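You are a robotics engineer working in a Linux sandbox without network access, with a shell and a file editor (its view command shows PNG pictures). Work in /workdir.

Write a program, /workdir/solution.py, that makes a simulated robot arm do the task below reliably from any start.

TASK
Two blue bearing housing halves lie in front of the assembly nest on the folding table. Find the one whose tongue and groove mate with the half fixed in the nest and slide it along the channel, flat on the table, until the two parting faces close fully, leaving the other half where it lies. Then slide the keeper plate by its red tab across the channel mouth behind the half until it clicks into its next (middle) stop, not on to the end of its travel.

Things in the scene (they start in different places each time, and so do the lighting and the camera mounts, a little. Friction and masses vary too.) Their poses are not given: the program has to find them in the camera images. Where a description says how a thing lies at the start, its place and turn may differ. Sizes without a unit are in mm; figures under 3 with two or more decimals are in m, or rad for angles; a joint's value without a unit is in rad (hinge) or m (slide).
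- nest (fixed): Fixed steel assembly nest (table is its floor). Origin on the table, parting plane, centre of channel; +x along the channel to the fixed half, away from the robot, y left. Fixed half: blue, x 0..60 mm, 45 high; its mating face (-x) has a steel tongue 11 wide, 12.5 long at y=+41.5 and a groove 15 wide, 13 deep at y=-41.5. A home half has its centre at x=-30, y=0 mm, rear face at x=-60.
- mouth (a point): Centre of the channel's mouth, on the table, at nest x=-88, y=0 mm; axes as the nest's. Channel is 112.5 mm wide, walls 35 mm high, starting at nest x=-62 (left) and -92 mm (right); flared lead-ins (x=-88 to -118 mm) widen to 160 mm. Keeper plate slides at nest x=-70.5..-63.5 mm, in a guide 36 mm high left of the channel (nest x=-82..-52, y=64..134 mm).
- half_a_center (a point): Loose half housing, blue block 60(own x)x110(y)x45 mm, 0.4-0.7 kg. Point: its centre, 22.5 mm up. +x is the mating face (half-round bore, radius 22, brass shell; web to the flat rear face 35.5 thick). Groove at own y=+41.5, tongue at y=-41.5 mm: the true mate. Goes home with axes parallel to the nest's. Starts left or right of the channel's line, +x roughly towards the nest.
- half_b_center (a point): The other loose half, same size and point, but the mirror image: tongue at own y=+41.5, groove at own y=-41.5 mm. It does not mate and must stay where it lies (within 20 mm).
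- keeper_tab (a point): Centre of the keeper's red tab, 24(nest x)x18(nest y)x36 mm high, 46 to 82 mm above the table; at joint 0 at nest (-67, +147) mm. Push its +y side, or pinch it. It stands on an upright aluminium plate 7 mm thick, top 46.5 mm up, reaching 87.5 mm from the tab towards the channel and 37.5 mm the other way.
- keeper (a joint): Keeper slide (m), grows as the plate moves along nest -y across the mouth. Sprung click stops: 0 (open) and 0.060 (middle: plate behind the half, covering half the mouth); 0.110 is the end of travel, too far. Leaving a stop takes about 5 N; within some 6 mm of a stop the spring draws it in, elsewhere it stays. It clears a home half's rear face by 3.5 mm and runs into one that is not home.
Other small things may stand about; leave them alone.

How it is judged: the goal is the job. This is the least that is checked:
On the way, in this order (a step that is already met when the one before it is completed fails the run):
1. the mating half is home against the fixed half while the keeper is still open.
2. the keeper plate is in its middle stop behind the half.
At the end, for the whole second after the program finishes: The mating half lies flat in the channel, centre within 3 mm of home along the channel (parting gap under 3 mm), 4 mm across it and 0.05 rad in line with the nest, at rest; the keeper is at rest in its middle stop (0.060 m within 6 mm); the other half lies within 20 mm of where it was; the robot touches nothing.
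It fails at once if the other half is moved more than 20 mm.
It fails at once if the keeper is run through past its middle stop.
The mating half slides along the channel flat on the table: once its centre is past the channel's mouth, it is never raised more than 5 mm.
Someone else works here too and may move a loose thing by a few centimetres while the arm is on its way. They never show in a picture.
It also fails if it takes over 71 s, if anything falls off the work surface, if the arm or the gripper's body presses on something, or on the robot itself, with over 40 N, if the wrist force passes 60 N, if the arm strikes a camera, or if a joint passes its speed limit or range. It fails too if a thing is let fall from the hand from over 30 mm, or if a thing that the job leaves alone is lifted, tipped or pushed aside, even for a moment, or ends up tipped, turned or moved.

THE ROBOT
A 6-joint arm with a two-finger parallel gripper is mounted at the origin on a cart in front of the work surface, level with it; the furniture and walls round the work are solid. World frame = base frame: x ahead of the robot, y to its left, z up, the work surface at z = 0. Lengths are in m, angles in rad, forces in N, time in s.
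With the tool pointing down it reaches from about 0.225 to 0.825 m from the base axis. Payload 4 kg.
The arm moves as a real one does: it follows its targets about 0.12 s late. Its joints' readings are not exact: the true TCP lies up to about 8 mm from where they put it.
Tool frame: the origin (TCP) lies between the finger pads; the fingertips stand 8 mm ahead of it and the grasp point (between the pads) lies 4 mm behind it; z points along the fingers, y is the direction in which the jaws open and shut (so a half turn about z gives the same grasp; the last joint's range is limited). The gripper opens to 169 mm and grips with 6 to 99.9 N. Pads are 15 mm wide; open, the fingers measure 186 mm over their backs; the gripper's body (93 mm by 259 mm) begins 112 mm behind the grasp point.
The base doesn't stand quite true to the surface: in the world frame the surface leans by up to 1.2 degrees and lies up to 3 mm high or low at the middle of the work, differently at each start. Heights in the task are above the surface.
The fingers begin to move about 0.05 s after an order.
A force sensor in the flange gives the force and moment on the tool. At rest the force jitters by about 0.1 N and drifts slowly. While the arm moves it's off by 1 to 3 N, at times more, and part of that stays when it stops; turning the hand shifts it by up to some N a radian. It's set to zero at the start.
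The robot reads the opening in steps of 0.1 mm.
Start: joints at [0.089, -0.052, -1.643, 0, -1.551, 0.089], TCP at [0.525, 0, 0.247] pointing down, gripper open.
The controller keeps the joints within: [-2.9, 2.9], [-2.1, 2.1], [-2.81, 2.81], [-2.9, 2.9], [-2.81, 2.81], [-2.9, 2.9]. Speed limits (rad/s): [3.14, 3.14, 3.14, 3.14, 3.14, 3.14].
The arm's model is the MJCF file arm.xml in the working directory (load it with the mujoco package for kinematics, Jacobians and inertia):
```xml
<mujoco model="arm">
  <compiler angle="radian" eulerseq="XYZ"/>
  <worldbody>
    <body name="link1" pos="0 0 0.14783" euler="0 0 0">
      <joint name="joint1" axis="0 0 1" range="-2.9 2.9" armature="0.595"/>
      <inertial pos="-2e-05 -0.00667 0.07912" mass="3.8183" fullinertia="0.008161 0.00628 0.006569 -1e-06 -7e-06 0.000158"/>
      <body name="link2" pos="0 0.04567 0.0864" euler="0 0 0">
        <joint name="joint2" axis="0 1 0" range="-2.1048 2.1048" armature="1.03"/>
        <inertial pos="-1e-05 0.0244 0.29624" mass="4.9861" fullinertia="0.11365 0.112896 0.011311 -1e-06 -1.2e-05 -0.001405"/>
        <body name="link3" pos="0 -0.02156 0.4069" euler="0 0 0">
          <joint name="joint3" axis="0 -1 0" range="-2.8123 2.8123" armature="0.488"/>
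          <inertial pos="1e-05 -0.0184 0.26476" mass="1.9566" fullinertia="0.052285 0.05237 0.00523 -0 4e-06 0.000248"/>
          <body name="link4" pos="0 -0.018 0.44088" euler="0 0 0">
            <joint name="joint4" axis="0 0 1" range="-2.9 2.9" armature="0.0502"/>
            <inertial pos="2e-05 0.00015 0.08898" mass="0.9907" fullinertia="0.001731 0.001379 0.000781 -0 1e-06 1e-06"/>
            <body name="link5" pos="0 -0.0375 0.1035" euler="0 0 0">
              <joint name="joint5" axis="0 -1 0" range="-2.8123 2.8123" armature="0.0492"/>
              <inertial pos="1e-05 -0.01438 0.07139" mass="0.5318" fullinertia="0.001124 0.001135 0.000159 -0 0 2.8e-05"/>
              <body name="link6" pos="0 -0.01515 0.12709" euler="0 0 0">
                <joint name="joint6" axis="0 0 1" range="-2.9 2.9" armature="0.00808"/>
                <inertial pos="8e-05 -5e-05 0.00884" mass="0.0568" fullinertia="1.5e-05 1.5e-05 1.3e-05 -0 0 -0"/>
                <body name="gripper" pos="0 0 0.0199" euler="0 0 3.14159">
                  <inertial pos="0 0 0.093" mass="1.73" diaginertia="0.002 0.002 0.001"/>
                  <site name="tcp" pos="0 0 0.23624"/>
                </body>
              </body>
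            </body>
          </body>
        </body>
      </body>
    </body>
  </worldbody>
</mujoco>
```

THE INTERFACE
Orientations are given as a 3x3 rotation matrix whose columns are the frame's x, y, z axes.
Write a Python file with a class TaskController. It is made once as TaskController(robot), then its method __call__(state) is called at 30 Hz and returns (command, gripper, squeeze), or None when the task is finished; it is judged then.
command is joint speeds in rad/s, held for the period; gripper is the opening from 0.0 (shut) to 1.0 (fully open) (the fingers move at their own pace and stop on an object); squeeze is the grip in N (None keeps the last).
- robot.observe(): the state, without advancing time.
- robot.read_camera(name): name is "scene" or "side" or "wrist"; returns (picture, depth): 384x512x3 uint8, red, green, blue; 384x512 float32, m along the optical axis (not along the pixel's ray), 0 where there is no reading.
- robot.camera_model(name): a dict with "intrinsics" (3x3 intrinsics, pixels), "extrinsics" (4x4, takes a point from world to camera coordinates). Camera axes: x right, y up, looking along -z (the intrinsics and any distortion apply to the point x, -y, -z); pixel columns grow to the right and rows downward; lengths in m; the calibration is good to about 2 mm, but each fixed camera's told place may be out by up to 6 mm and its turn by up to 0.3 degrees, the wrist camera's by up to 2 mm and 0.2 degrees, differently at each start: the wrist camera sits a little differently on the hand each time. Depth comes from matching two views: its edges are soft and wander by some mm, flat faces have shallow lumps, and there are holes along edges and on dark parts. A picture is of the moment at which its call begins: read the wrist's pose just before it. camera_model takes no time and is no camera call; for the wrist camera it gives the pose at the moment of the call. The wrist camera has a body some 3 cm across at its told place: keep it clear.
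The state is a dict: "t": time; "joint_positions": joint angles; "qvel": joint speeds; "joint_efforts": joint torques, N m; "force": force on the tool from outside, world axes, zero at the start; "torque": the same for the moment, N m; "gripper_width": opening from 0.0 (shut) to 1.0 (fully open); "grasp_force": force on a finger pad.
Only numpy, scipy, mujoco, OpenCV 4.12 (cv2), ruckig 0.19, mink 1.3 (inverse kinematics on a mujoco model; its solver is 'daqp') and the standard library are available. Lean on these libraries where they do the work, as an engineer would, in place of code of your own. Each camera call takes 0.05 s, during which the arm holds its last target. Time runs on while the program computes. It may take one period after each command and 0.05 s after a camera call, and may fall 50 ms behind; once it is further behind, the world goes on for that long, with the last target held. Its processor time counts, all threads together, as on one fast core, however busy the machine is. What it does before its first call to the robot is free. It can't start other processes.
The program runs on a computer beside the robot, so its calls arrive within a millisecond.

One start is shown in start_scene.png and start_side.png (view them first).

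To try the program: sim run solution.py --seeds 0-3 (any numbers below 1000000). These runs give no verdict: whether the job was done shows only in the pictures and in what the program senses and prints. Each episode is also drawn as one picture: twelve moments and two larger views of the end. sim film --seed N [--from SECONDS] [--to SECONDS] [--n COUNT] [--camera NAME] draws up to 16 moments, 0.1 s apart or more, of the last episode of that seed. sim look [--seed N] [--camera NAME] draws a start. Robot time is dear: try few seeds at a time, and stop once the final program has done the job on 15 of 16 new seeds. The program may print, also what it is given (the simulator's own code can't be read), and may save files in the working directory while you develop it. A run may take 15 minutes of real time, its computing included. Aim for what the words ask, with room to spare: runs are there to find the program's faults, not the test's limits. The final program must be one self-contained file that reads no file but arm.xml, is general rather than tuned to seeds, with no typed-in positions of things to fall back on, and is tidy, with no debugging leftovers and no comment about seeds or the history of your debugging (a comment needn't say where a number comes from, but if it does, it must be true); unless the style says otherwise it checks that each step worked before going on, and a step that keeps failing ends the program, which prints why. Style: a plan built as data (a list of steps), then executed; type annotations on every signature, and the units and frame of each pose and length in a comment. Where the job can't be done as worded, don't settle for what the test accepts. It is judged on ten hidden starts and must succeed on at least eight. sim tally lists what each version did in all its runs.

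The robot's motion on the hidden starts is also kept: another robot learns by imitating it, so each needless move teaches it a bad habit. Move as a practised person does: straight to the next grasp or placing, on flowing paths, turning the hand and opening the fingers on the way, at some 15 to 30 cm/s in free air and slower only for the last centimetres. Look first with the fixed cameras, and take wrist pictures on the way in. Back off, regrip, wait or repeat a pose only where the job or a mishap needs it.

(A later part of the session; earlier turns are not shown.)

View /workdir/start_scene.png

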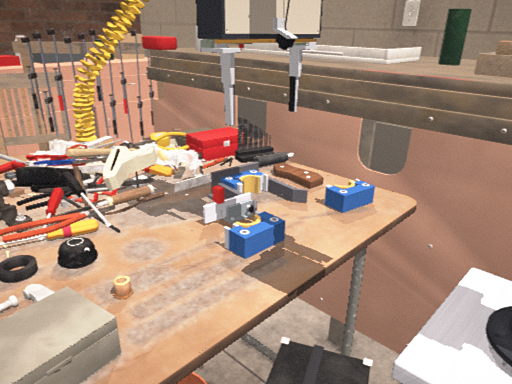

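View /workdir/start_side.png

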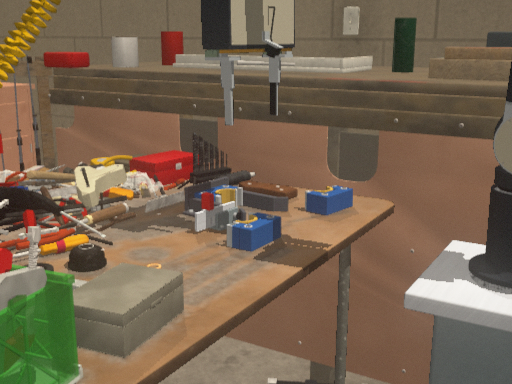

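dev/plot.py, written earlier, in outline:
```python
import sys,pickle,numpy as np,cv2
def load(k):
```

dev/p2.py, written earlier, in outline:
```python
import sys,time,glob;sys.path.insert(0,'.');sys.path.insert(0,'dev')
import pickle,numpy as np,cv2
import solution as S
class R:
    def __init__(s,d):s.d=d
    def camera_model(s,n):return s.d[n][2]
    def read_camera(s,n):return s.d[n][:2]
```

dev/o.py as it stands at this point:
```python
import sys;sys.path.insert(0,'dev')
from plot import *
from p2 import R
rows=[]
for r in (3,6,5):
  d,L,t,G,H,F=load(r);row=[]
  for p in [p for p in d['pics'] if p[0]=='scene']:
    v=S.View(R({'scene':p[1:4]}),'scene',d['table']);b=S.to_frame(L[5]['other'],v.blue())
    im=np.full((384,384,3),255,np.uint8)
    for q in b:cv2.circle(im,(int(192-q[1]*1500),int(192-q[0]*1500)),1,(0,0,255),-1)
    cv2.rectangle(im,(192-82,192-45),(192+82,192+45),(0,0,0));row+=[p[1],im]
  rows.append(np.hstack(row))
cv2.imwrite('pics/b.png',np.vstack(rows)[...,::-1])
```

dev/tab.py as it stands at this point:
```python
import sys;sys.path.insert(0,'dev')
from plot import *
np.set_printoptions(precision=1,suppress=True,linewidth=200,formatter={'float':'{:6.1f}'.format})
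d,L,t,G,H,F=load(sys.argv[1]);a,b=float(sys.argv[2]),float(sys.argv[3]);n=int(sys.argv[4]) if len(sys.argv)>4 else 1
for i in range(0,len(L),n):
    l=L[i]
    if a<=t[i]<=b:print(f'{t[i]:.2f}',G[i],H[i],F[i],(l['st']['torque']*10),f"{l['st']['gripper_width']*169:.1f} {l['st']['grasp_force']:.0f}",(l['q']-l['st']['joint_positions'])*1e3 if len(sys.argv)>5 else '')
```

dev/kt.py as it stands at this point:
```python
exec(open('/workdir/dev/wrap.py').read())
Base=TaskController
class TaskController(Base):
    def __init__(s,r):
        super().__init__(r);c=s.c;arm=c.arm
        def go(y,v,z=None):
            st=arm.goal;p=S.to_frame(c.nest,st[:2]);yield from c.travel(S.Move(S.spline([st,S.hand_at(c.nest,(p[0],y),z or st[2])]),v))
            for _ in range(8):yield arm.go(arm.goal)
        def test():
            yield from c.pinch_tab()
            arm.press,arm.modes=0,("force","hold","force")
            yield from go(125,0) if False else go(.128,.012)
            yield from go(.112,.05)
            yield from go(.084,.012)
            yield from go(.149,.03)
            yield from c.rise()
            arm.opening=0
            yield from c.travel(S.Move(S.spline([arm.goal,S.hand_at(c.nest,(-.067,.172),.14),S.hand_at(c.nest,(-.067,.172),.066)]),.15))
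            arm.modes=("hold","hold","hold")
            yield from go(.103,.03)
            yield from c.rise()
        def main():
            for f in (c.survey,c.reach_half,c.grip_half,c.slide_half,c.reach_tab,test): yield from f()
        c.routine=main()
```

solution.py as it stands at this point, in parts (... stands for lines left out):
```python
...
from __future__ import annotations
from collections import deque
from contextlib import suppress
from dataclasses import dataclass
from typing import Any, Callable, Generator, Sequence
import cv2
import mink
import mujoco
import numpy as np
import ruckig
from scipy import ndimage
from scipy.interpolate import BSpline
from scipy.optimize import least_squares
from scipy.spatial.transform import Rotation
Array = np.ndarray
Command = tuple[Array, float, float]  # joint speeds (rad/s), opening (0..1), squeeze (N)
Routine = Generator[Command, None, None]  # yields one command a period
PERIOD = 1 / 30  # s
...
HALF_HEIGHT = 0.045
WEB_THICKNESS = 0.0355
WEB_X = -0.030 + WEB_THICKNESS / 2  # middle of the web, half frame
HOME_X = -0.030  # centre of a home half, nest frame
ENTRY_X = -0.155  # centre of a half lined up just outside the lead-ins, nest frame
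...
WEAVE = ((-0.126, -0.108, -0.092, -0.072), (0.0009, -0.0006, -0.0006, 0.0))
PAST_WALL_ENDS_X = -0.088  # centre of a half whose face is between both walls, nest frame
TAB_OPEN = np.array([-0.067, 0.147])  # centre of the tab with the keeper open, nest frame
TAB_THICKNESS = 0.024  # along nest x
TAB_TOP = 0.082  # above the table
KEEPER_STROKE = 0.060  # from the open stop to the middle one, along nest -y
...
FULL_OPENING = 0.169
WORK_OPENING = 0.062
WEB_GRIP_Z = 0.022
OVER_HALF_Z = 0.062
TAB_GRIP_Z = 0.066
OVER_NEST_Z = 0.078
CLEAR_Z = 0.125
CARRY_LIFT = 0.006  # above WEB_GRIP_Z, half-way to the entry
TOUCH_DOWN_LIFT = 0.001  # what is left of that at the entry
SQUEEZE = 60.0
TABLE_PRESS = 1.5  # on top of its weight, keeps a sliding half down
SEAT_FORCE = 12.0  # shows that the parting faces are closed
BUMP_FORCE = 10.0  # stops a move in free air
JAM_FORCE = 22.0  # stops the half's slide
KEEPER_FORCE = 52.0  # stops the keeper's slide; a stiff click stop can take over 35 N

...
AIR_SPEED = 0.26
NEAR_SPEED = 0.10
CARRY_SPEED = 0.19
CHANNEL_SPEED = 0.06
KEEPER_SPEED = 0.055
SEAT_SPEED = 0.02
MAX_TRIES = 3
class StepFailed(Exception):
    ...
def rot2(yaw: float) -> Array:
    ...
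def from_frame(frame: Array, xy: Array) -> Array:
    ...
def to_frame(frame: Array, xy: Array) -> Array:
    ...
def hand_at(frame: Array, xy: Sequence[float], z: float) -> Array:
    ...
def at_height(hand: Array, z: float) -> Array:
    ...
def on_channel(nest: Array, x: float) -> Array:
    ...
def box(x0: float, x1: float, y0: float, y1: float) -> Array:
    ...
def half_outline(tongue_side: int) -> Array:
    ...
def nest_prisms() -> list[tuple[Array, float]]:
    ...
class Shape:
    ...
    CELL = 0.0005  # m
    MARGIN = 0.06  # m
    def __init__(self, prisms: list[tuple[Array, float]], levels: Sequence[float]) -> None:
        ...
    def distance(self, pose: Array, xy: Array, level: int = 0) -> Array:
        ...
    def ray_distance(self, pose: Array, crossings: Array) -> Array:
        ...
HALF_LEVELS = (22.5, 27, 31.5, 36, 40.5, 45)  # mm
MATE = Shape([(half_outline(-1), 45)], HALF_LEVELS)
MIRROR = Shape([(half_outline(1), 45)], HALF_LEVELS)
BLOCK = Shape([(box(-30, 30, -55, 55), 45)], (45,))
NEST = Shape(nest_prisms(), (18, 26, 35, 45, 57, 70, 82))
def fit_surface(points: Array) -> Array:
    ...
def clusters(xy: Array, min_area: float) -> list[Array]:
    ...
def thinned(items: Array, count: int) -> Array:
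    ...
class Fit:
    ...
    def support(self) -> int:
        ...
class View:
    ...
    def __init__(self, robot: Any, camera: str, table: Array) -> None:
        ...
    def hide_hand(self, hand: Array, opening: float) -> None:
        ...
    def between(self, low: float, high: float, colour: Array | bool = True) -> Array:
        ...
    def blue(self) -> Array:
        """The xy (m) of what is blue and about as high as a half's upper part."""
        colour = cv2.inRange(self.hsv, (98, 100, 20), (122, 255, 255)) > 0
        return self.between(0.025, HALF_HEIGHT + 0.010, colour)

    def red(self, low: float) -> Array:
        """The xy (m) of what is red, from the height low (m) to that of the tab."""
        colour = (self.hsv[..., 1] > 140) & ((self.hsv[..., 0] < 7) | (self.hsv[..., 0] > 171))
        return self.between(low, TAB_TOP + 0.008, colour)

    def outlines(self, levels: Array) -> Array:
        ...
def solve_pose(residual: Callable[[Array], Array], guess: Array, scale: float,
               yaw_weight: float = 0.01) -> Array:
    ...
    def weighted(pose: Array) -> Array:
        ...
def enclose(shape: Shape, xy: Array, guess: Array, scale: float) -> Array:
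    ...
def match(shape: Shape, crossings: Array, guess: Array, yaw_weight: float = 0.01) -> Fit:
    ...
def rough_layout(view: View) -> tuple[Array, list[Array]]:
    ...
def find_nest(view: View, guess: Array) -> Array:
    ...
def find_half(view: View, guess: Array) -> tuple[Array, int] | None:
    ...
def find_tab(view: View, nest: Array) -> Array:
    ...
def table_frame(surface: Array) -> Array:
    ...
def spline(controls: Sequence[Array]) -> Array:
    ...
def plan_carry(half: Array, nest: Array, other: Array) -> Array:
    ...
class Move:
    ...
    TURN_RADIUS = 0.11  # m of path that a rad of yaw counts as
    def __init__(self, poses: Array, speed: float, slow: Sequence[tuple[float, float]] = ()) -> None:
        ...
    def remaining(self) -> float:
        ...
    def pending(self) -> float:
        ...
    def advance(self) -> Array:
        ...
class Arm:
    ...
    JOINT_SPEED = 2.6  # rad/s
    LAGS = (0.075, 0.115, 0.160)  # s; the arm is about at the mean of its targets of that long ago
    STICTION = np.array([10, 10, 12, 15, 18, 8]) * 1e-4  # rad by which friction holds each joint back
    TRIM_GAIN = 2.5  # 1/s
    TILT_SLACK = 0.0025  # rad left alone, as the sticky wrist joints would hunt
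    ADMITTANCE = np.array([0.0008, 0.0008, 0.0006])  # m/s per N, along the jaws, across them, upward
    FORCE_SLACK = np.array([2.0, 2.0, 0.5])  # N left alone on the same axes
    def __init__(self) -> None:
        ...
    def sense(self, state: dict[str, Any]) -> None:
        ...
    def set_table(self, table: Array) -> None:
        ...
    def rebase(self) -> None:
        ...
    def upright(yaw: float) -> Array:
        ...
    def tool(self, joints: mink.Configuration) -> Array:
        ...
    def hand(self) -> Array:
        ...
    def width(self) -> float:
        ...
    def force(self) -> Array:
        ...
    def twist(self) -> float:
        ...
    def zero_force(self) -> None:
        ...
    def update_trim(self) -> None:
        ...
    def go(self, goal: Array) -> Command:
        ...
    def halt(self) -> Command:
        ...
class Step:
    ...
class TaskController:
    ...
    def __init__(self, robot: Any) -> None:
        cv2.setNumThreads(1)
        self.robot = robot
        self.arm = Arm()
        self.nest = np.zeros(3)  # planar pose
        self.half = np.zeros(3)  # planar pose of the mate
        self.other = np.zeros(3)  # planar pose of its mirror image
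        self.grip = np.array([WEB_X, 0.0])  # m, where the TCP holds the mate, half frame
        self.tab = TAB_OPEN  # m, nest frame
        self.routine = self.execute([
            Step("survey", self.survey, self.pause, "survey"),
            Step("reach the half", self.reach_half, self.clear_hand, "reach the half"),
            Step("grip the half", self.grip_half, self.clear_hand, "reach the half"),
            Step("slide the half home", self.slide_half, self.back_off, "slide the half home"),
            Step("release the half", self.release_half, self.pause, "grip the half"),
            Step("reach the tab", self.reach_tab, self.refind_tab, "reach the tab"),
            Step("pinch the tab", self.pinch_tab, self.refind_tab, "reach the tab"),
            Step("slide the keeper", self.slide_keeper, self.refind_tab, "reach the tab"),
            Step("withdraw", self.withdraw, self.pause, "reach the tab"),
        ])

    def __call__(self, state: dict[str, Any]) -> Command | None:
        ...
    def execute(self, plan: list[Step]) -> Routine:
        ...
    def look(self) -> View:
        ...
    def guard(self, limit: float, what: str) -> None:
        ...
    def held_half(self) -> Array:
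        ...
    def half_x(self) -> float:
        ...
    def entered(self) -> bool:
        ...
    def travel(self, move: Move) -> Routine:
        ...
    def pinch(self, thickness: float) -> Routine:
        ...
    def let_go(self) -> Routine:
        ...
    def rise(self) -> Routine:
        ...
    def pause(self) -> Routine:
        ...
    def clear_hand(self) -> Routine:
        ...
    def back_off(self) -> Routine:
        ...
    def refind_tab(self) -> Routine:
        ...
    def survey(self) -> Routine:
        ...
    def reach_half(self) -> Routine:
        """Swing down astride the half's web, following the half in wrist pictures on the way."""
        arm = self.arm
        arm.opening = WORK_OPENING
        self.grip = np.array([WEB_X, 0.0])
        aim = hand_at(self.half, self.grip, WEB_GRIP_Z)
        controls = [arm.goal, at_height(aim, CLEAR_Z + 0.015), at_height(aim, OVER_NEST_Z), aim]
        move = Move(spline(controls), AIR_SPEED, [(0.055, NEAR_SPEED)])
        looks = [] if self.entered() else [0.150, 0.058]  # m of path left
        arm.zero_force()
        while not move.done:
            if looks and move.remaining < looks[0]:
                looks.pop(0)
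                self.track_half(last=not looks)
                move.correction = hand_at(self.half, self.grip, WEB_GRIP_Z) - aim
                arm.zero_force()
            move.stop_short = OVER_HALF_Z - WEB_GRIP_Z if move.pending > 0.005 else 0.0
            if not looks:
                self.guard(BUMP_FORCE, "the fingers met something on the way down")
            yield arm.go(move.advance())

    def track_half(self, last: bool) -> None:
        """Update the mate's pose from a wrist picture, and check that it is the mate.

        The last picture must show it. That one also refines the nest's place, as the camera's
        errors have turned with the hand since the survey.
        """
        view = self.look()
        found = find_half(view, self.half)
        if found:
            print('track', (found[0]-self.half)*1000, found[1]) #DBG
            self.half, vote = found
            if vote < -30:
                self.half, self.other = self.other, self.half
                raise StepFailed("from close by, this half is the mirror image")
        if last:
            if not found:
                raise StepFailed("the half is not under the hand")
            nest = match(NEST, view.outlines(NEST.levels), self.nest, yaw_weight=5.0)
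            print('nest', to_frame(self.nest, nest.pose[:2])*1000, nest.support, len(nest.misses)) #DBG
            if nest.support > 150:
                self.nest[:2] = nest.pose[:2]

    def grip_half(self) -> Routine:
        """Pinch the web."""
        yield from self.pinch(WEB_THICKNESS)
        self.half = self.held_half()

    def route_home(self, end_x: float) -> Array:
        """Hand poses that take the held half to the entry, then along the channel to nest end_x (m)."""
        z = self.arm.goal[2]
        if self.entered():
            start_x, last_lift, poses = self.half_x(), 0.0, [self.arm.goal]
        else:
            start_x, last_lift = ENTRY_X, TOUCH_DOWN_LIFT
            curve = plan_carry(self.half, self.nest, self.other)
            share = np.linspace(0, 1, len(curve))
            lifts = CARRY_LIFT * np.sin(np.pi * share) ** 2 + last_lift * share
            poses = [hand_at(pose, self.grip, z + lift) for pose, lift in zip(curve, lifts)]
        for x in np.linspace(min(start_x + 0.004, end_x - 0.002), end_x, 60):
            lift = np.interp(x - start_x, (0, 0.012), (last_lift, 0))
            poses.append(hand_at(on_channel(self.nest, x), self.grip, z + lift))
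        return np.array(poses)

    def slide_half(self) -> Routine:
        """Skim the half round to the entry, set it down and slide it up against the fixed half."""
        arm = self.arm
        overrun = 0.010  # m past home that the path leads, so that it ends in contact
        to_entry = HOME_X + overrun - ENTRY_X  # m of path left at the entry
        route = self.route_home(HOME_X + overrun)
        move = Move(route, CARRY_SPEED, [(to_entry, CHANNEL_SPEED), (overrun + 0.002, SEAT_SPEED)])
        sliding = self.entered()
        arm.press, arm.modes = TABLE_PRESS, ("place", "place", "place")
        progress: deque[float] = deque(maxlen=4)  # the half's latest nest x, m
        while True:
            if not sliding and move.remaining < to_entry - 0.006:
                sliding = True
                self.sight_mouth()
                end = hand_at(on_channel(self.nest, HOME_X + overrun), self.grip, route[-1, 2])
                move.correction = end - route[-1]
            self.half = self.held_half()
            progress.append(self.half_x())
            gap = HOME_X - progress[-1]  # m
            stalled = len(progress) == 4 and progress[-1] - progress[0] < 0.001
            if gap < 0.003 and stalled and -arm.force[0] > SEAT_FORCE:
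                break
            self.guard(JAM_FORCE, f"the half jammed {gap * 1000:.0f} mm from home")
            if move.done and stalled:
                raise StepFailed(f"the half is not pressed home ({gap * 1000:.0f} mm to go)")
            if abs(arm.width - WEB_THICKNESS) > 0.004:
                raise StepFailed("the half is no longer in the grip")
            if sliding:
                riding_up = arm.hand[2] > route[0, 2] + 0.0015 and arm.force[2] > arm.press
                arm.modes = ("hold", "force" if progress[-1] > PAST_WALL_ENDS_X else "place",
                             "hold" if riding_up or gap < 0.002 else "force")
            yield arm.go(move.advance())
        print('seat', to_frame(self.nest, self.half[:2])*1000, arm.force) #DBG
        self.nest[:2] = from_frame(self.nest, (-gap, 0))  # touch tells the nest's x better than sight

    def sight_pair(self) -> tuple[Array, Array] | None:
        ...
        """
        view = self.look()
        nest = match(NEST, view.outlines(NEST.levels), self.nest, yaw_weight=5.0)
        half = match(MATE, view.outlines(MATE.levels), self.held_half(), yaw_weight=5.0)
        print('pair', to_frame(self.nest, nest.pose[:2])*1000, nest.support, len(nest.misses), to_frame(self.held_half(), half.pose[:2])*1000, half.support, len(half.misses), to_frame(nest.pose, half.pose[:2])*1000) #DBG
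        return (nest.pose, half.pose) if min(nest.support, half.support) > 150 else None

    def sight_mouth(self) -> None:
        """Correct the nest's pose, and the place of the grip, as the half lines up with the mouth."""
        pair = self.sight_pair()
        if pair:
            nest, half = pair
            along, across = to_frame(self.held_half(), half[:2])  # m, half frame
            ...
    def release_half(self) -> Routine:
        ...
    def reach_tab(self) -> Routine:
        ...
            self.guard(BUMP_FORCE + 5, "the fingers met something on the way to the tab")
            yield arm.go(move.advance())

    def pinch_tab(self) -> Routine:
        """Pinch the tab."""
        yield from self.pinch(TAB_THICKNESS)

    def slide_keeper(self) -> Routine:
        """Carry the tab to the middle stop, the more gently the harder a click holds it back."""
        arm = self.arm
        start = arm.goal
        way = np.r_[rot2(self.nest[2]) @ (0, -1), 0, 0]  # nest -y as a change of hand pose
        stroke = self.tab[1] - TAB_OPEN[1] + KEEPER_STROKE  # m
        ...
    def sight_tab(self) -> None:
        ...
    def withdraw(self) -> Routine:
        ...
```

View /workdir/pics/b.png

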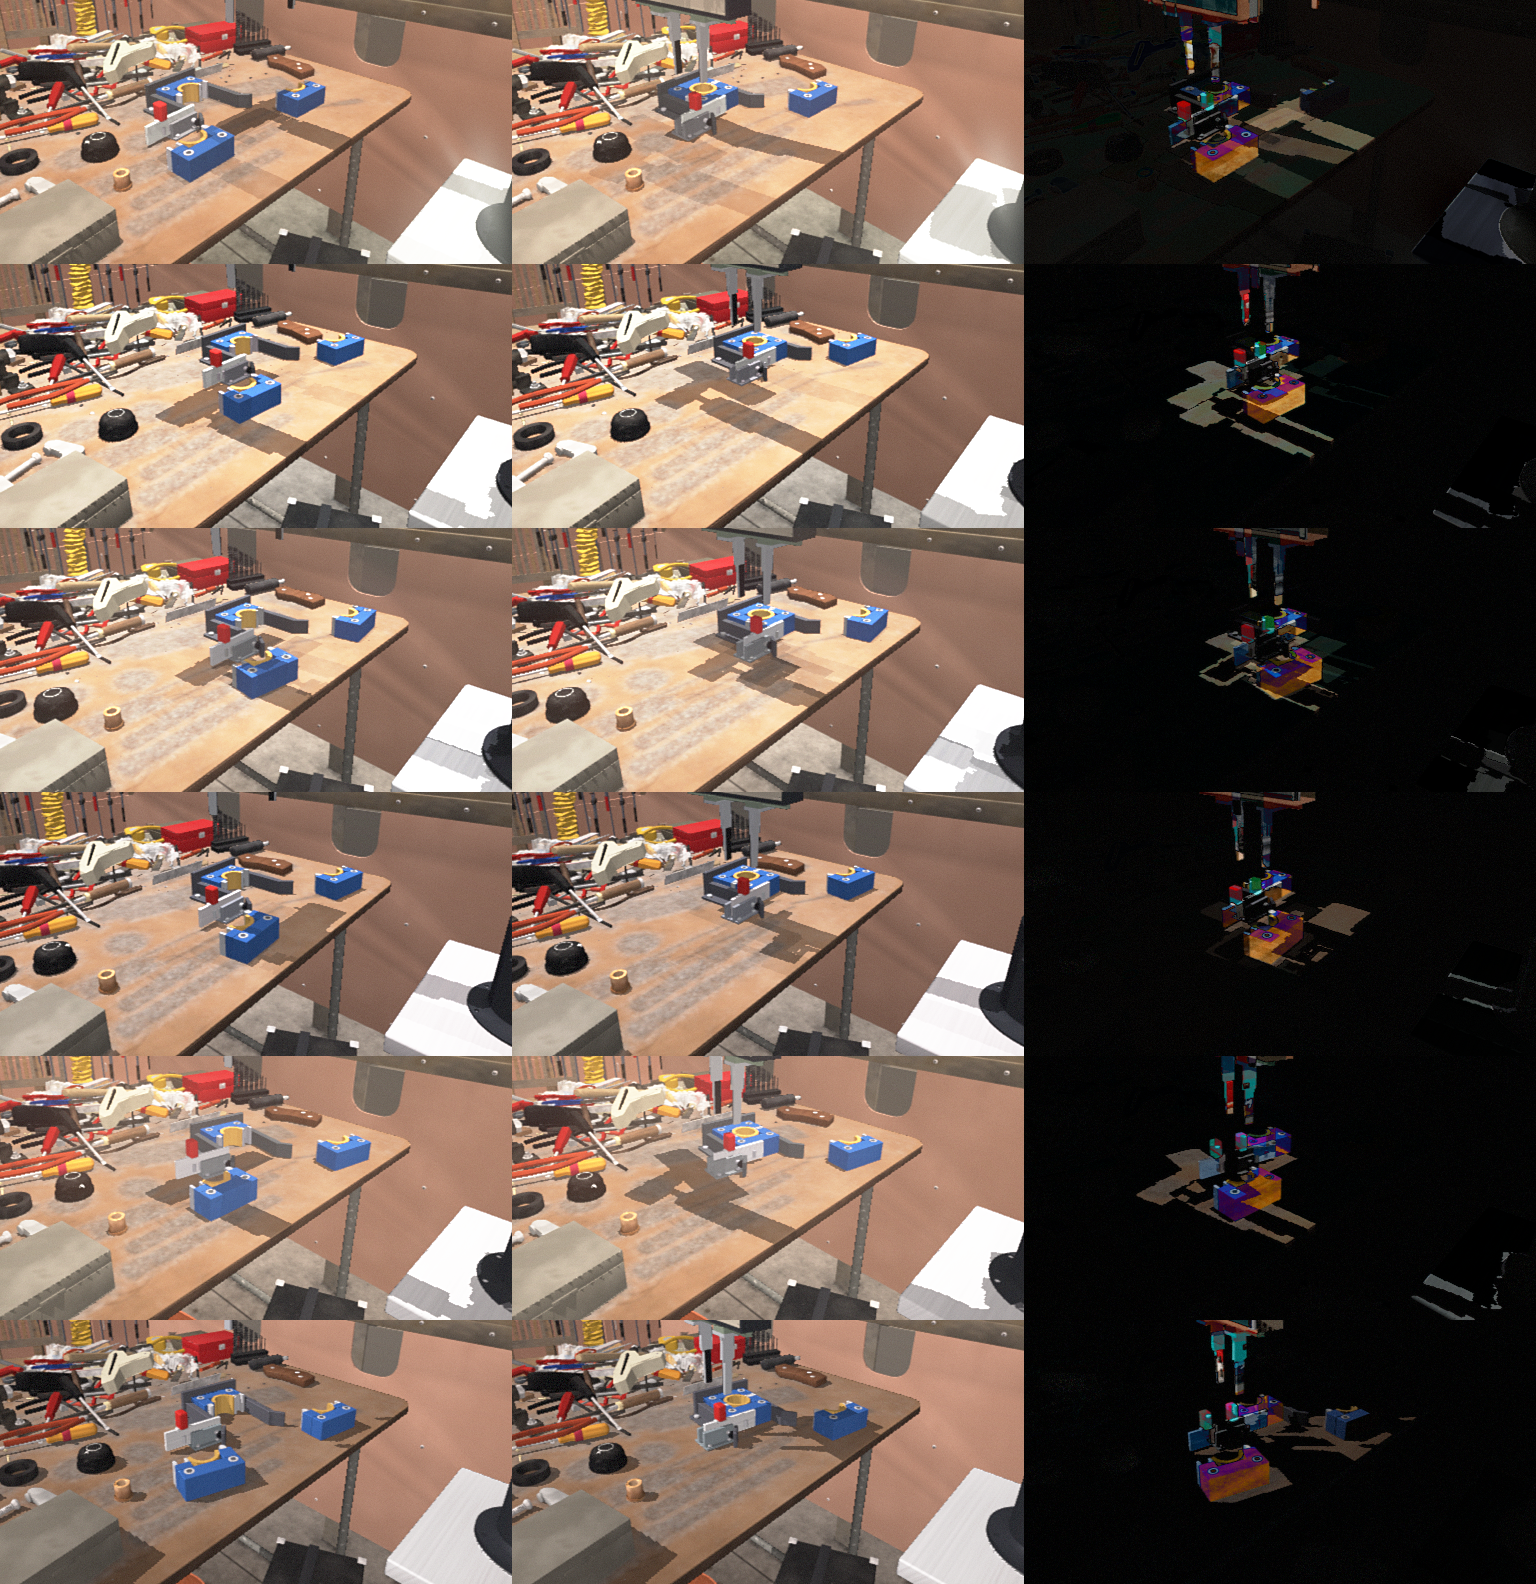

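```bash
cd /workdir; cat > dev/col.py <<'E'
import sys;sys.path.insert(0,'dev')
from plot import *
from p2 import R
np.set_printoptions(precision=0,suppress=True,linewidth=200)
for r in [4,9,10,11,12,13,15,16,17,18,19,20]:
  d,L,t,G,H,F=load(r);N=L[2]['nest'];out=[]
  for p in (d['pics'][0],d['pics'][2]):
    v=S.View(R({'c':p[1:4]}),'c',d['table']);xy=v.points[...,:2].reshape(-1,2);h=v.height.ravel();hsv=v.hsv.reshape(-1,3);ok=v.valid.ravel()
    k=ok&(h>.025)&(h<.055)&(np.minimum(S.BLOCK.distance(L[2]['half'],xy),S.BLOCK.distance(L[2]['other'],xy))<.005)&(hsv[:,0]>95)&(hsv[:,0]<130)&(hsv[:,1]>35)
    q=S.to_frame(N,xy);g=ok&(h>.025)&(h<.055)&(q[:,0]<-.02)&(S.NEST.distance(N,xy)<.005)&(hsv[:,0]>95)&(hsv[:,0]<130)
    tb=ok&(h>.06)&(h<.09)&(np.linalg.norm(q-S.TAB_OPEN,axis=1)<.02)&((hsv[:,0]<12)|(hsv[:,0]>165))
    out+=['blue S',np.percentile(hsv[k,1],[10,50]),'H',np.percentile(hsv[k,0],[3,97]),'steel',np.percentile(np.r_[hsv[g,1],0],[98]),'red',np.percentile(hsv[tb,1],[20,50]),np.percentile((hsv[tb,0].astype(int)+20)%180-20,[10,90]),'|']
  print(r,*out)
E
python dev/col.py
```

```text
4 blue S [111. 150.] H [109. 114.] steel [17.] red [168. 175.] [0. 1.] | blue S [123. 182.] H [105. 110.] steel [34.] red [211. 220.] [1. 3.] |
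9 blue S [137. 153.] H [107. 112.] steel [22.] red [183. 195.] [0. 1.] | blue S [ 80. 168.] H [105. 117.] steel [3.] red [215. 240.] [2. 4.] |
10 blue S [127. 164.] H [108. 115.] steel [34.] red [195. 198.] [0. 1.] | blue S [140. 182.] H [106. 113.] steel [33.] red [184. 210.] [1. 4.] |
11 blue S [138. 161.] H [107. 114.] steel [35.] red [189. 193.] [-1.  1.] | blue S [126. 175.] H [105. 112.] steel [25.] red [213. 222.] [0. 3.] |
12 blue S [105. 148.] H [108. 115.] steel [10.] red [169. 178.] [0. 1.] | blue S [107. 170.] H [104. 113.] steel [15.] red [206. 225.] [0. 3.] |
13 blue S [111. 141.] H [109. 116.] steel [28.] red [190. 197.] [0. 1.] | blue S [134. 189.] H [105. 113.] steel [28.] red [225. 242.] [0. 4.] |
15 blue S [143. 156.] H [105. 113.] steel [38.] red [179. 195.] [-1.  2.] | blue S [131. 176.] H [104. 112.] steel [24.] red [195. 213.] [2. 4.] |
16 blue S [102. 134.] H [105. 115.] steel [20.] red [166. 174.] [-1.  1.] | blue S [122. 183.] H [105. 112.] steel [33.] red [214. 226.] [0. 3.] |
17 blue S [130. 167.] H [108. 113.] steel [40.] red [192. 199.] [0. 1.] | blue S [ 98. 153.] H [106. 115.] steel [18.] red [170. 193.] [2. 5.] |
18 blue S [101. 123.] H [108. 114.] steel [10.] red [173. 178.] [1. 2.] | blue S [133. 178.] H [104. 110.] steel [16.] red [216. 238.] [0. 4.] |
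19 blue S [111. 127.] H [108. 113.] steel [10.] red [160. 165.] [1. 2.] | blue S [133. 179.] H [104. 110.] steel [23.] red [219. 231.] [0. 3.] |
20 blue S [144. 164.] H [108. 113.] steel [28.] red [193. 198.] [0. 2.] | blue S [127. 177.] H [105. 112.] steel [24.] red [217. 233.] [1. 4.] |
```

```bash
cd /workdir; python - <<'E'
exec(open('dev/ed.py').read())
rep("(98, 100, 20)","(98, 65, 20)")
rep("(self.hsv[..., 1] > 140) & ((self.hsv[..., 0] < 7)","(self.hsv[..., 1] > 120) & ((self.hsv[..., 0] < 8)")
rep("TOUCH_DOWN_LIFT = 0.001  # what is left of that at the entry\n","")
between("    def route_home","    def slide_half",'''    def route_home(self, end_x: float) -> Array:
        """Hand poses that take the held half to the entry, then along the channel to nest end_x (m)."""
        z = self.arm.goal[2]
        if self.entered():
            start_x, poses = self.half_x(), [self.arm.goal]
        else:
            curve = plan_carry(self.half, self.nest, self.other)
            lifts = CARRY_LIFT * np.sin(np.linspace(0, np.pi, len(curve))) ** 2
            start_x, poses = ENTRY_X, [hand_at(p, self.grip, z + lift) for p, lift in zip(curve, lifts)]
        stations = np.linspace(min(start_x + 0.004, end_x - 0.002), end_x, 60)
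        return np.array(poses + [hand_at(on_channel(self.nest, x), self.grip, z) for x in stations])

''')
rep("        rates = {","        excess[2] += min(excess[2] + 2.0, 0.0)  # sink faster while the hand carries the weight\n        rates = {")
between("        looks = [] if self.entered()","    def track_half",'''        looks = [] if self.entered() else [0.150] + [0.058] * 4  # m of path left; later ones are spare
        unsettled = False  # whether the latest close look found the half somewhere new
        arm.zero_force()
        while not move.done:
            if looks and move.remaining < looks[0] and not (unsettled and move.pending > 0.001):
                close, before = looks.pop(0) < 0.1, move.pending
                self.track_half(close)
                move.correction = hand_at(self.half, self.grip, WEB_GRIP_Z) - aim
                unsettled = close and max(before, move.pending) > 0.005
                if unsettled and not looks:
                    raise StepFailed("the half does not stay put")
                if close and not unsettled:
                    looks.clear()
                arm.zero_force()
            move.stop_short = OVER_HALF_Z - WEB_GRIP_Z if unsettled else 0.0
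            if not looks:
                self.guard(BUMP_FORCE, "the fingers met something on the way down")
            yield arm.go(move.advance())

''')
rep("def track_half(self, last: bool)","def track_half(self, close: bool)")
rep("The last picture must show it. That one also refines","A close picture must show it, and also refines")
rep("        if last:\n","        if close:\n")
rep("close, before = looks.pop(0) < 0.1, move.pending","close = looks.pop(0) < 0.1")
rep("max(before, move.pending) > 0.005","move.pending > 0.005")
save()
E
cat > dev/fault.py <<'E'
exec(open('/workdir/dev/wrap.py').read())
MODE=open('/workdir/dev/mode').read().strip()
Base=TaskController
class TaskController(Base):
    def __init__(s,r):
        C=S.TaskController;o=dict(vars(C));n=[0]
        off=np.array([.025,-.03,.2])
        def survey(c):
            yield from o['survey'](c)
            if MODE in('early','late'):c.half=c.half+off
            if MODE=='swap':c.half,c.other=c.other,c.half
        C.survey=survey
        def track(c,close):
            o['track_half'](c,close)
            if MODE=='late' and not close:c.half=c.half+off
        C.track_half=track
        def mouth(c):
            o['sight_mouth'](c)
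            if MODE=='right':c.nest[:2]=S.from_frame(c.nest,(0,-.0035))
            if MODE=='left':c.nest[:2]=S.from_frame(c.nest,(0,.0035))
        C.sight_mouth=mouth
        def keeper(c):
            n[0]+=1
            if MODE in('swap','right') and n[0]==1:c.tab=c.tab-(0,.03)
            yield from o['slide_keeper'](c)
        C.slide_keeper=keeper
        super().__init__(r)
E
i=4; for m in early late swap right left; do echo $m > dev/mode; echo "== $m"; sim run dev/fault.py --seeds $((i+8)) | grep -v -e drawn -e ' run$'; i=$((i+1)); done
```

```text
== early
seed 12: ran (11.67 s, 0.06 s of it while the program computed)
  peaks (forces smoothed over 0.04 s; joint_speed as a share of its limit): {'wrist_N': 25.72, 'joint_speed': 0.54}
  printed:
    track [ -27.0631   31.6444 -212.0508] 138
    track [-0.3466 -0.1594 14.7759] 156
    nest [-2.8579  0.7291] 598 598
    pair [-0.1716  1.706 ] 675 676 [-0.5069  0.1198] 685 685 [-152.4464   -0.9554]
    seat [-28.8031   0.05  ] [-12.3694  -0.2415   7.3823]
    pair [-1.1529 -0.408 ] 1541 2534 [-5.5844 -0.9325] 269 390 [-29.2879   0.2365]
    keeper 0.059509739963496205
    Done: the half is home and the keeper is in its middle stop.
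    other moved [0.3714 0.2245] 1336 1332 start [-153.2218 -177.6358] [-194.3457  149.0503]
    log 21
== late
seed 13: ran (12.0 s)
  peaks (forces smoothed over 0.04 s; joint_speed as a share of its limit): {'wrist_N': 23.8, 'joint_speed': 0.62}
  printed:
    track [ -25.6314   32.0633 -200.5881] 129
    track [ -25.9298   30.7617 -203.0888] 187
    nest [-2.8731  2.2709] 447 448
    track [ 0.1863 -0.3729 11.386 ] 138
    nest [1.1495 0.6298] 299 300
    pair [-0.406   1.4073] 684 685 [1.0417 0.3   ] 665 665 [-149.5056    1.4249]
    seat [-28.5388  -0.9098] [-12.4506   1.6283   4.6658]
    pair [ 0.3479 -0.1537] 1561 2452 [-3.2892  0.4592] 286 418 [-29.0091  -0.0836]
    keeper 0.05972878161197967
    Done: the half is home and the keeper is in its middle stop.
    other moved [0.1394 0.2428] 1599 1588 start [-166.2672 -199.1041] [-195.23    156.8452]
    log 22
== swap
seed 14: ran (14.85 s)
  peaks (forces smoothed over 0.04 s; joint_speed as a share of its limit): {'wrist_N': 17.06, 'joint_speed': 0.54}
  printed:
    track [-1.0562  0.3326  7.87  ] -102
    'reach the half' failed at 1.4 s: from close by, this half is the mirror image
    track [-0.6013  1.2106  2.8704] 161
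    track [ 0.1294  0.4433 -9.5779] 109
    nest [0.4763 2.2941] 392 479
    pair [-1.9424 -0.4338] 697 697 [-0.0304 -0.3412] 674 688 [-150.6912    1.483 ]
    seat [-29.3841   0.1374] [-12.6111   0.11     5.4762]
    pair [-0.4349  0.0794] 1530 2520 [-4.447  -0.1221] 258 416 [-29.0916   0.0714]
    keeper 0.030790832302735133
    'withdraw' failed at 10.7 s: the keeper stands at 31 mm
    keeper 0.05991428880186747
    Done: the half is home and the keeper is in its middle stop.
    other moved [ 3.2561 -3.0018] 536 548 start [-192.0736 -170.7577] [-193.1098 -170.3672]
    log 23
== right
seed 15: ran (8.92 s)
  peaks (forces smoothed over 0.04 s; joint_speed as a share of its limit): {'wrist_N': 25.41, 'joint_speed': 0.34}
  printed:
    track [ -1.8432   0.9761 -11.6361] 141
    track [-0.6683 -0.1028  1.8629] 106
    nest [-2.0838  1.0769] 496 577
    pair [-1.8763 -0.6414] 687 688 [-2.4761  0.5631] 679 679 [-153.1786    1.543 ]
    'slide the half home' failed at 4.7 s: the half jammed 92 mm from home (25 N)
    'slide the half home' failed at 5.6 s: the half jammed 99 mm from home (23 N)
    'slide the half home' failed at 6.5 s: the half jammed 106 mm from home (24 N)
    Giving up: 'slide the half home' failed 3 times.
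    other moved [-0.1782 -0.4103] 688 710 start [-177.9286  155.1099] [-197.0988 -164.6801]
    log 24
== left
seed 16: ran (9.62 s)
  peaks (forces smoothed over 0.04 s; joint_speed as a share of its limit): {'wrist_N': 27.96, 'joint_speed': 0.6}
  printed:
    track [-0.8158  0.805  -2.4159] 128
    track [-0.0154  0.0354  7.6613] 105
    nest [-0.0366  0.1718] 361 425
    pair [-2.0333 -0.2443] 694 694 [-0.3444 -0.2487] 665 665 [-149.6702    0.2899]
    'slide the half home' failed at 4.6 s: the half jammed 87 mm from home (25 N)
    'slide the half home' failed at 5.6 s: the half jammed 93 mm from home (25 N)
    'slide the half home' failed at 7.2 s: the half jammed 58 mm from home (27 N)
    Giving up: 'slide the half home' failed 3 times.
    other moved [0.8819 6.2856] 511 476 start [-188.9732  163.2774] [-193.5239 -157.6222]
    log 25
```

```bash
cd /workdir; python dev/tab.py 24 4.4 6.5 1; python dev/tab.py 25 4.3 7.3 2
```

```text
4.40 [-139.6   -2.7   20.5    0.0] [-146.1   -0.0   20.7    0.1] [  -7.0    0.0    2.1] [   2.5   12.0    0.3] 35.4 56 
4.43 [-137.6   -2.7   20.5    0.0] [-144.0   -0.8   20.7    0.1] [  -8.0   -0.3    2.8] [   2.4   13.5    0.5] 35.4 56 
4.47 [-135.6   -2.9   20.5    0.0] [-142.0   -1.4   20.7    0.1] [  -8.5    0.5    3.5] [   2.2   15.1    0.6] 35.4 57 
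4.50 [-133.6   -3.0   20.5    0.0] [-140.0   -1.9   20.7    0.1] [  -8.5    0.1    3.3] [   2.4   15.8    0.6] 35.4 57 
4.53 [-131.6   -3.2   20.5    0.0] [-138.1   -2.3   20.7    0.1] [  -8.9    0.2    3.1] [   2.2   15.9    0.7] 35.4 56 
4.57 [-129.6   -3.4   20.5    0.0] [-136.3   -2.7   20.7    0.0] [  -8.7   -0.1    2.8] [   1.9   15.5    0.8] 35.4 56 
4.60 [-127.6   -3.5   20.5    0.0] [-134.4   -3.0   20.7    0.0] [  -8.7   -0.5    3.5] [   1.6   14.9    0.9] 35.4 56 
4.63 [-125.6   -3.7   20.5    0.0] [-133.9   -3.1   20.7   -0.0] [ -17.7    2.0   10.1] [   8.1   31.8   -0.2] 35.4 57 
4.67 [-133.8   -3.1   20.7   -0.0] [-133.8   -3.1   20.7   -0.0] [ -22.2    2.9   14.4] [  10.8   42.7   -0.1] 35.5 58 
4.70 [-133.9   -3.1   20.7   -0.0] [-133.8   -3.1   20.8   -0.1] [ -25.5    3.5   19.6] [  13.1   52.5    0.6] 35.5 58 
4.73 [-134.2   -3.0   20.7   -0.0] [-133.8   -3.1   20.8   -0.1] [ -18.5    2.8    8.0] [   8.6   35.0   -0.2] 35.5 58 
4.77 [-135.0   -2.8   20.7   -0.0] [-133.8   -3.0   20.9   -0.1] [ -11.7    3.1   -0.1] [   9.0   19.7   -1.1] 35.4 58 
4.80 [-136.2   -2.5   20.7   -0.0] [-133.8   -3.0   20.9   -0.1] [  -8.6    1.9   -2.9] [   5.7   12.8   -0.9] 35.4 58 
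4.83 [-137.8   -2.1   20.7   -0.0] [-133.9   -3.0   20.9   -0.1] [  -6.5    0.6   -4.5] [   3.0    8.5   -0.2] 35.4 57 
4.87 [-139.3   -1.8   20.7   -0.0] [-134.0   -3.0   21.0   -0.1] [  -4.7    0.3   -4.7] [   2.8    4.8    0.4] 35.4 57 
4.90 [-140.7   -1.4   20.7   -0.0] [-134.1   -3.1   21.1   -0.1] [  -3.0   -0.1   -4.6] [   2.6    0.8    0.6] 35.4 57 
4.93 [-141.5   -1.2   20.7   -0.0] [-134.4   -3.2   21.2   -0.0] [  -2.3   -0.9   -5.0] [   0.2   -0.7    1.0] 35.4 57 
4.97 [-141.8   -1.2   20.7   -0.0] [-134.7   -3.1   21.1    0.1] [  -2.3   -1.4   -4.2] [  -0.7   -0.6    0.8] 35.4 57 
5.00 [-141.8   -1.2   20.7   -0.0] [-135.6   -3.0   21.1    0.3] [  -1.1   -0.8   -4.0] [  -0.5   -2.9    0.8] 35.4 57 
5.03 [-141.8   -1.2   20.7    0.0] [-136.9   -2.9   21.0    0.3] [  -2.5   -1.3   -3.2] [  -0.8   -1.2    1.3] 35.4 57 
5.07 [-141.8   -1.2   20.7    0.0] [-137.6   -2.8   20.9    0.2] [  -1.1   -1.8   -2.4] [  -1.4   -3.6    1.3] 35.4 57 
5.10 [-141.8   -1.2   20.7    0.0] [-137.9   -2.7   20.9    0.2] [  -0.6   -1.9   -1.8] [  -2.6   -5.3    1.4] 35.4 57 
5.13 [-141.8   -1.2   20.7    0.0] [-138.1   -2.7   20.9    0.2] [  -0.2   -2.1   -2.2] [  -2.9   -5.5    1.3] 35.4 57 
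5.17 [-141.8   -1.2   20.7    0.0] [-138.5   -2.6   20.9    0.1] [   0.4   -1.5   -2.2] [  -1.2   -5.0    1.2] 35.4 57 
5.20 [-141.8   -1.2   20.7    0.0] [-139.2   -2.5   20.9    0.1] [  -0.7   -1.1   -2.8] [  -0.9   -4.0    1.4] 35.4 57 
5.23 [-141.8   -1.2   20.7    0.0] [-140.0   -2.4   20.8    0.1] [  -1.5   -1.4   -2.3] [  -0.9   -4.3    1.1] 35.4 57 
5.27 [-141.8   -1.2   20.7    0.0] [-140.4   -2.4   20.8    0.0] [   0.1   -1.8   -1.8] [  -2.4   -6.3    1.1] 35.4 57 
5.30 [-141.5   -1.2   20.7    0.0] [-140.5   -2.3   20.8    0.0] [   0.9   -1.8   -0.7] [  -2.6   -8.2    1.3] 35.4 57 
5.33 [-140.7   -1.2   20.7    0.0] [-140.6   -2.3   20.8   -0.0] [   1.0   -1.6   -0.9] [  -1.6   -9.0    1.1] 35.4 57 
5.37 [-139.2   -1.2   20.7    0.0] [-140.8   -2.3   20.8   -0.0] [   1.0   -1.9   -0.3] [  -1.4   -8.8    0.9] 35.4 57 
5.40 [-137.4   -1.3   20.7    0.0] [-141.1   -2.3   20.8   -0.0] [   0.3   -1.6    0.6] [  -1.7   -8.6    1.0] 35.4 57 
5.43 [-135.4   -1.4   20.7    0.0] [-141.1   -2.3   20.7   -0.0] [   0.3   -2.0    4.8] [  -2.0   -8.1    1.1] 35.4 57 
5.47 [-133.4   -1.6   20.7    0.0] [-141.1   -2.3   20.7   -0.0] [  -1.3   -2.1    7.1] [  -2.5   -2.6    1.2] 35.4 57 
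5.50 [-131.4   -1.7   20.7    0.0] [-141.0   -2.3   20.7   -0.0] [  -3.3   -1.7    7.8] [  -0.9   -1.3    1.0] 35.4 57 
5.53 [-129.4   -1.9   20.7    0.0] [-141.0   -2.3   20.7   -0.0] [  -6.8   -1.9   10.9] [  -1.8    5.4    0.8] 35.4 57 
5.57 [-127.4   -2.1   20.7    0.0] [-140.9   -2.3   20.7   -0.0] [ -12.0   -1.4   15.3] [  -0.2   16.5    1.2] 35.4 58 
5.60 [-140.8   -2.3   20.8   -0.0] [-140.8   -2.3   20.8   -0.0] [ -16.3   -1.5   18.9] [   0.8   27.5    1.1] 35.4 58 
5.63 [-140.9   -2.3   20.8   -0.0] [-140.7   -2.3   20.9   -0.0] [ -19.0   -0.2   23.5] [   2.5   37.3    1.3] 35.5 58 
5.67 [-141.2   -2.2   20.8   -0.0] [-140.8   -2.3   21.0   -0.0] [ -10.5    0.4   11.5] [   3.3   17.2    0.9] 35.4 57 
5.70 [-141.9   -1.9   20.8   -0.0] [-140.8   -2.3   21.0   -0.0] [  -5.0    0.5    2.7] [   3.2    2.1    0.8] 35.4 57 
5.73 [-143.2   -1.5   20.8   -0.0] [-141.0   -2.3   20.8   -0.0] [  -4.1    0.9   -0.5] [   4.2   -0.7    0.8] 35.4 57 
5.77 [-144.7   -1.0   20.8   -0.0] [-141.0   -2.3   20.7   -0.0] [  -3.7    0.4    0.5] [   3.3   -1.3    0.8] 35.4 57 
5.80 [-146.3   -0.5   20.8   -0.0] [-141.3   -2.3   20.7    0.0] [   0.7   -1.5   -2.1] [  -1.9   -7.9    1.3] 35.4 57 
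5.83 [-147.6   -0.1   20.8   -0.0] [-141.9   -2.3   20.8   -0.0] [   0.2   -1.2   -1.6] [  -1.7   -7.5    1.2] 35.4 57 
5.87 [-148.4    0.2   20.8   -0.0] [-143.1   -2.2   20.8   -0.0] [   0.3   -1.7   -1.2] [  -1.5   -7.5    1.3] 35.4 57 
5.90 [-148.8    0.3   20.8   -0.0] [-144.3   -2.0   20.8   -0.1] [   0.7   -1.6   -1.1] [  -1.9   -7.4    1.1] 35.4 57 
5.93 [-148.8    0.3   20.8   -0.0] [-145.5   -1.8   20.8   -0.1] [   0.1   -2.1   -1.1] [  -2.3   -7.6    1.2] 35.4 57 
5.97 [-148.8    0.3   20.8    0.0] [-146.6   -1.6   20.8   -0.1] [   0.2   -1.5   -0.8] [  -2.7   -7.5    1.1] 35.4 57 
6.00 [-148.8    0.3   20.8    0.0] [-147.4   -1.4   20.8   -0.1] [  -0.1   -1.4   -0.3] [  -2.8   -7.9    1.1] 35.4 57 
6.03 [-148.8    0.3   20.8    0.0] [-147.8   -1.3   20.8   -0.1] [   0.4   -1.5   -0.1] [  -3.3   -8.2    1.1] 35.4 57 
6.07 [-148.8    0.3   20.8    0.0] [-148.0   -1.3   20.8   -0.1] [   0.6   -1.8    0.0] [  -3.4   -8.8    1.0] 35.4 57 
6.10 [-148.8    0.3   20.8    0.0] [-148.0   -1.3   20.8   -0.1] [   0.8   -1.6    0.1] [  -1.3   -8.7    1.3] 35.4 57 
6.13 [-148.8    0.3   20.8    0.0] [-148.0   -1.3   20.8   -0.1] [   0.8   -1.6    0.2] [  -2.7   -9.0    1.5] 35.4 57 
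6.17 [-148.8    0.3   20.8    0.0] [-148.0   -1.3   20.8   -0.1] [   0.9   -1.5    0.6] [  -1.6   -8.9    1.7] 35.4 57 
6.20 [-148.8    0.3   20.8    0.0] [-148.0   -1.3   20.8   -0.1] [   0.7   -1.7    0.2] [  -2.4   -9.1    1.7] 35.4 57 
6.23 [-148.5    0.3   20.8    0.0] [-148.0   -1.3   20.8   -0.1] [   1.1   -1.6    0.4] [  -2.1   -8.8    1.8] 35.4 57 
6.27 [-147.7    0.3   20.8    0.0] [-148.0   -1.3   20.8   -0.1] [   0.9   -1.6    0.7] [  -2.3   -8.7    1.7] 35.4 57 
6.30 [-146.2    0.3   20.8    0.0] [-148.1   -1.2   20.8   -0.1] [   1.5   -3.0    0.3] [  -5.5   -9.9    1.2] 35.4 57 
6.33 [-144.4    0.3   20.8    0.0] [-148.2   -1.2   20.8   -0.1] [   1.8   -2.7    2.4] [  -5.2  -11.2    0.9] 35.4 57 
6.37 [-142.4    0.3   20.8    0.0] [-148.2   -1.2   20.7   -0.1] [   1.0   -3.0    2.8] [  -5.5   -8.5    0.8] 35.4 57 
6.40 [-140.4    0.3   20.8    0.0] [-148.1   -1.2   20.7   -0.1] [  -0.9   -3.6    4.2] [  -6.0   -3.1    0.7] 35.4 57 
6.43 [-138.4    0.3   20.8    0.0] [-148.1   -1.2   20.7   -0.1] [  -2.8   -3.5    5.6] [  -6.2   -2.1    0.7] 35.4 57 
6.47 [-136.4    0.2   20.8    0.0] [-148.0   -1.1   20.7   -0.1] [  -6.8   -4.1    9.0] [  -6.9    8.1    1.0] 35.4 58 
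6.50 [-134.4    0.0   20.8    0.0] [-147.9   -1.1   20.7   -0.1] [ -12.7   -4.4   14.3] [  -7.8   19.0    1.2] 35.4 58 
4.30 [-137.3    4.1   23.3    0.0] [-143.1    4.0   24.8    0.2] [   2.5    3.7   -5.3] [   2.4   -0.3    1.3] 35.3 62 
4.37 [-133.3    3.7   23.3    0.0] [-139.1    4.5   24.5    0.2] [   2.9    3.6   -5.5] [   2.2   -0.2    1.3] 35.3 62 
4.43 [-129.3    3.4   23.3    0.0] [-134.8    4.6   24.1    0.1] [   2.9    3.8   -4.9] [   2.0   -0.5    1.2] 35.3 62 
4.50 [-125.4    3.1   23.3    0.0] [-131.6    3.6   23.6    0.5] [  -3.1    0.7   -3.7] [  -5.0   13.9    3.2] 35.3 62 
4.57 [-121.4    2.7   23.3    0.0] [-129.6    2.1   23.0    0.5] [  -9.0    3.1    3.6] [   0.0   28.2    5.0] 35.3 62 
4.63 [-129.0    1.8   23.1    0.6] [-129.0    1.8   23.1    0.6] [ -18.6    3.4   12.8] [  -1.1   49.3    6.2] 35.3 62 
4.70 [-129.3    1.8   23.1    0.5] [-128.6    1.5   23.2    0.6] [ -14.5    5.5    7.8] [   2.4   40.4    6.5] 35.3 62 
4.77 [-131.4    2.0   23.1    0.4] [-126.6    1.3   23.1    0.2] [   2.6    2.1   -6.8] [  -2.8    0.5    1.2] 35.3 62 
4.83 [-134.5    2.3   23.1    0.2] [-123.4    0.9   23.5    0.5] [   6.4    2.7   -4.8] [   1.6   -5.5    2.1] 35.3 62 
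4.90 [-136.6    2.5   23.1    0.0] [-126.5    1.3   23.4    0.0] [   3.5    3.3   -5.2] [   1.4   -1.0    0.4] 35.3 62 
4.97 [-137.0    2.5   23.1    0.0] [-130.0    1.4   23.0   -0.0] [   3.7    3.1   -2.0] [   1.3   -2.2    1.4] 35.3 62 
5.03 [-137.0    2.5   23.1    0.0] [-131.9    1.7   23.0    0.2] [   4.8    4.1    0.5] [   1.4   -6.6    2.2] 35.3 62 
5.10 [-137.0    2.5   23.1    0.0] [-132.6    1.8   23.0    0.1] [   7.2    2.7   -0.9] [   0.1   -8.3    1.8] 35.3 62 
5.17 [-137.0    2.5   23.1    0.0] [-133.7    2.0   22.9    0.1] [   6.7    3.0    0.6] [   0.5   -8.3    1.8] 35.3 62 
5.23 [-136.9    2.5   23.1    0.0] [-134.3    2.2   22.9    0.1] [   7.8    2.5    1.4] [  -0.5  -11.8    1.9] 35.3 62 
5.30 [-135.8    2.4   23.1    0.0] [-135.3    2.5   22.9    0.1] [   8.2    1.9    2.3] [  -1.2  -12.1    1.7] 35.3 62 
5.37 [-132.5    2.2   23.1    0.0] [-135.8    2.6   22.9    0.1] [   7.9    1.8    2.1] [  -1.1  -12.3    1.8] 35.3 62 
5.43 [-128.6    1.8   23.1    0.0] [-135.8    2.7   22.8    0.1] [   5.3    2.5    7.2] [   0.1   -7.8    2.1] 35.3 62 
5.50 [-124.6    1.5   23.1    0.0] [-135.7    2.7   22.9    0.0] [   2.5    3.5    9.0] [   2.0   -3.4    3.1] 35.3 62 
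5.57 [-120.6    1.2   23.1    0.0] [-135.5    2.7   23.0   -0.0] [  -6.5    7.2   17.1] [   8.6   19.4    3.4] 35.3 62 
5.63 [-135.5    2.7   23.1   -0.0] [-135.2    2.6   23.2   -0.1] [ -12.4    9.8   22.6] [  13.4   33.6    3.1] 35.3 62 
5.70 [-136.6    2.4   23.1   -0.0] [-134.9    2.5   23.2   -0.1] [   0.5    4.1    4.0] [   2.7    3.9    2.5] 35.3 62 
5.77 [-139.4    1.9   23.1   -0.0] [-135.2    2.5   23.0   -0.0] [   3.3    6.1    0.1] [   7.5   -3.2    2.6] 35.3 62 
5.83 [-142.3    1.4   23.1   -0.0] [-135.8    2.2   22.9   -0.1] [   6.5    4.8   -1.2] [   5.2   -7.3    1.6] 35.3 62 
5.90 [-143.4    1.2   23.1   -0.0] [-138.0    1.4   22.9   -0.1] [   6.1    4.5   -1.2] [   4.0   -7.3    1.6] 35.3 62 
5.97 [-143.4    1.1   23.1    0.0] [-140.3    0.8   22.9   -0.1] [   5.9    4.2   -0.6] [   3.8   -7.0    1.6] 35.3 62 
6.03 [-143.4    1.1   23.1    0.0] [-141.5    0.5   22.9   -0.1] [   6.2    3.9   -0.6] [   3.8   -7.8    1.5] 35.3 62 
6.10 [-143.4    1.1   23.1    0.0] [-141.9    0.4   22.9   -0.1] [   7.3    3.6   -0.2] [   2.2   -8.9    1.8] 35.3 62 
6.17 [-143.4    1.1   23.1    0.0] [-142.0    0.5   22.9   -0.1] [   7.1    2.9   -0.2] [   1.0   -9.3    1.7] 35.3 62 
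6.23 [-143.1    1.1   23.1    0.0] [-142.1    0.5   22.9   -0.1] [   6.9    2.7   -0.1] [   0.5   -9.3    1.6] 35.3 62 
6.30 [-140.8    1.1   23.1    0.0] [-142.1    0.5   22.9   -0.1] [   7.2    2.6   -0.1] [   0.4   -9.7    1.5] 35.3 62 
6.37 [-137.0    1.0   23.1    0.0] [-142.3    0.6   22.9   -0.1] [   6.7    2.4    1.9] [  -0.7   -8.7    1.8] 35.3 62 
6.43 [-133.0    0.7   23.1    0.0] [-142.1    0.5   22.8   -0.1] [   2.8    3.2    4.0] [   0.9   -1.9    2.7] 35.3 62 
6.50 [-129.0    0.4   23.1    0.0] [-142.0    0.6   23.0   -0.2] [  -4.5    6.4   11.1] [   7.5   16.4    3.5] 35.3 62 
6.57 [-125.0    0.0   23.1    0.0] [-140.8    0.5   23.1   -0.2] [ -10.3    6.0   14.3] [   3.9   26.7    1.7] 35.3 62 
6.63 [-121.0   -0.3   23.1    0.0] [-137.0    0.1   23.2   -0.2] [  -5.1    3.8    7.5] [   0.6   15.9    1.0] 35.3 62 
6.70 [-117.0   -0.4   23.1    0.0] [-133.2   -0.2   23.2   -0.2] [  -4.5    3.9    6.2] [   0.9   14.3    1.2] 35.3 62 
6.77 [-113.0   -0.4   23.1    0.0] [-128.8   -0.5   23.1   -0.2] [  -2.5    3.3    3.7] [   0.6   11.0    1.3] 35.3 62 
6.83 [-109.0   -0.4   23.1    0.0] [-124.2   -0.5   23.0   -0.3] [  -1.5    2.9    2.4] [   0.2    8.7    1.2] 35.3 62 
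6.90 [-105.0   -0.3   23.1    0.0] [-119.6   -0.3   22.9   -0.4] [  -1.2    2.5    1.3] [  -0.5    7.9    0.9] 35.3 62 
6.97 [-101.0   -0.3   23.1    0.0] [-114.1    0.1   22.8   -0.3] [   1.0    3.0   -0.6] [  -0.1    4.8    1.1] 35.3 62 
7.03 [ -97.0   -0.1   23.1    0.0] [-108.8    0.6   22.8   -0.1] [   1.4    3.2   -2.7] [  -0.1    4.4    0.9] 35.3 62 
7.10 [ -93.0   -0.0   23.1    0.0] [-103.7    1.1   22.9    0.0] [   1.9    3.2   -3.4] [   0.6    3.2    0.8] 35.3 62 
7.17 [ -89.0    0.1   23.1    0.0] [-101.2    0.9   22.8    0.6] [ -11.1    4.2    6.3] [   0.6   33.1    4.5] 35.3 62 
7.23 [-100.7    0.6   22.9    0.8] [-100.7    0.6   22.9    0.8] [ -19.8    6.1   14.0] [   5.3   51.8    8.0] 35.3 62 
7.30 [-100.6    0.5   23.0    0.8] [-100.6    0.5   23.1    0.9] [ -14.6    6.0    9.0] [   4.2   43.2    7.8] 35.3 62
```

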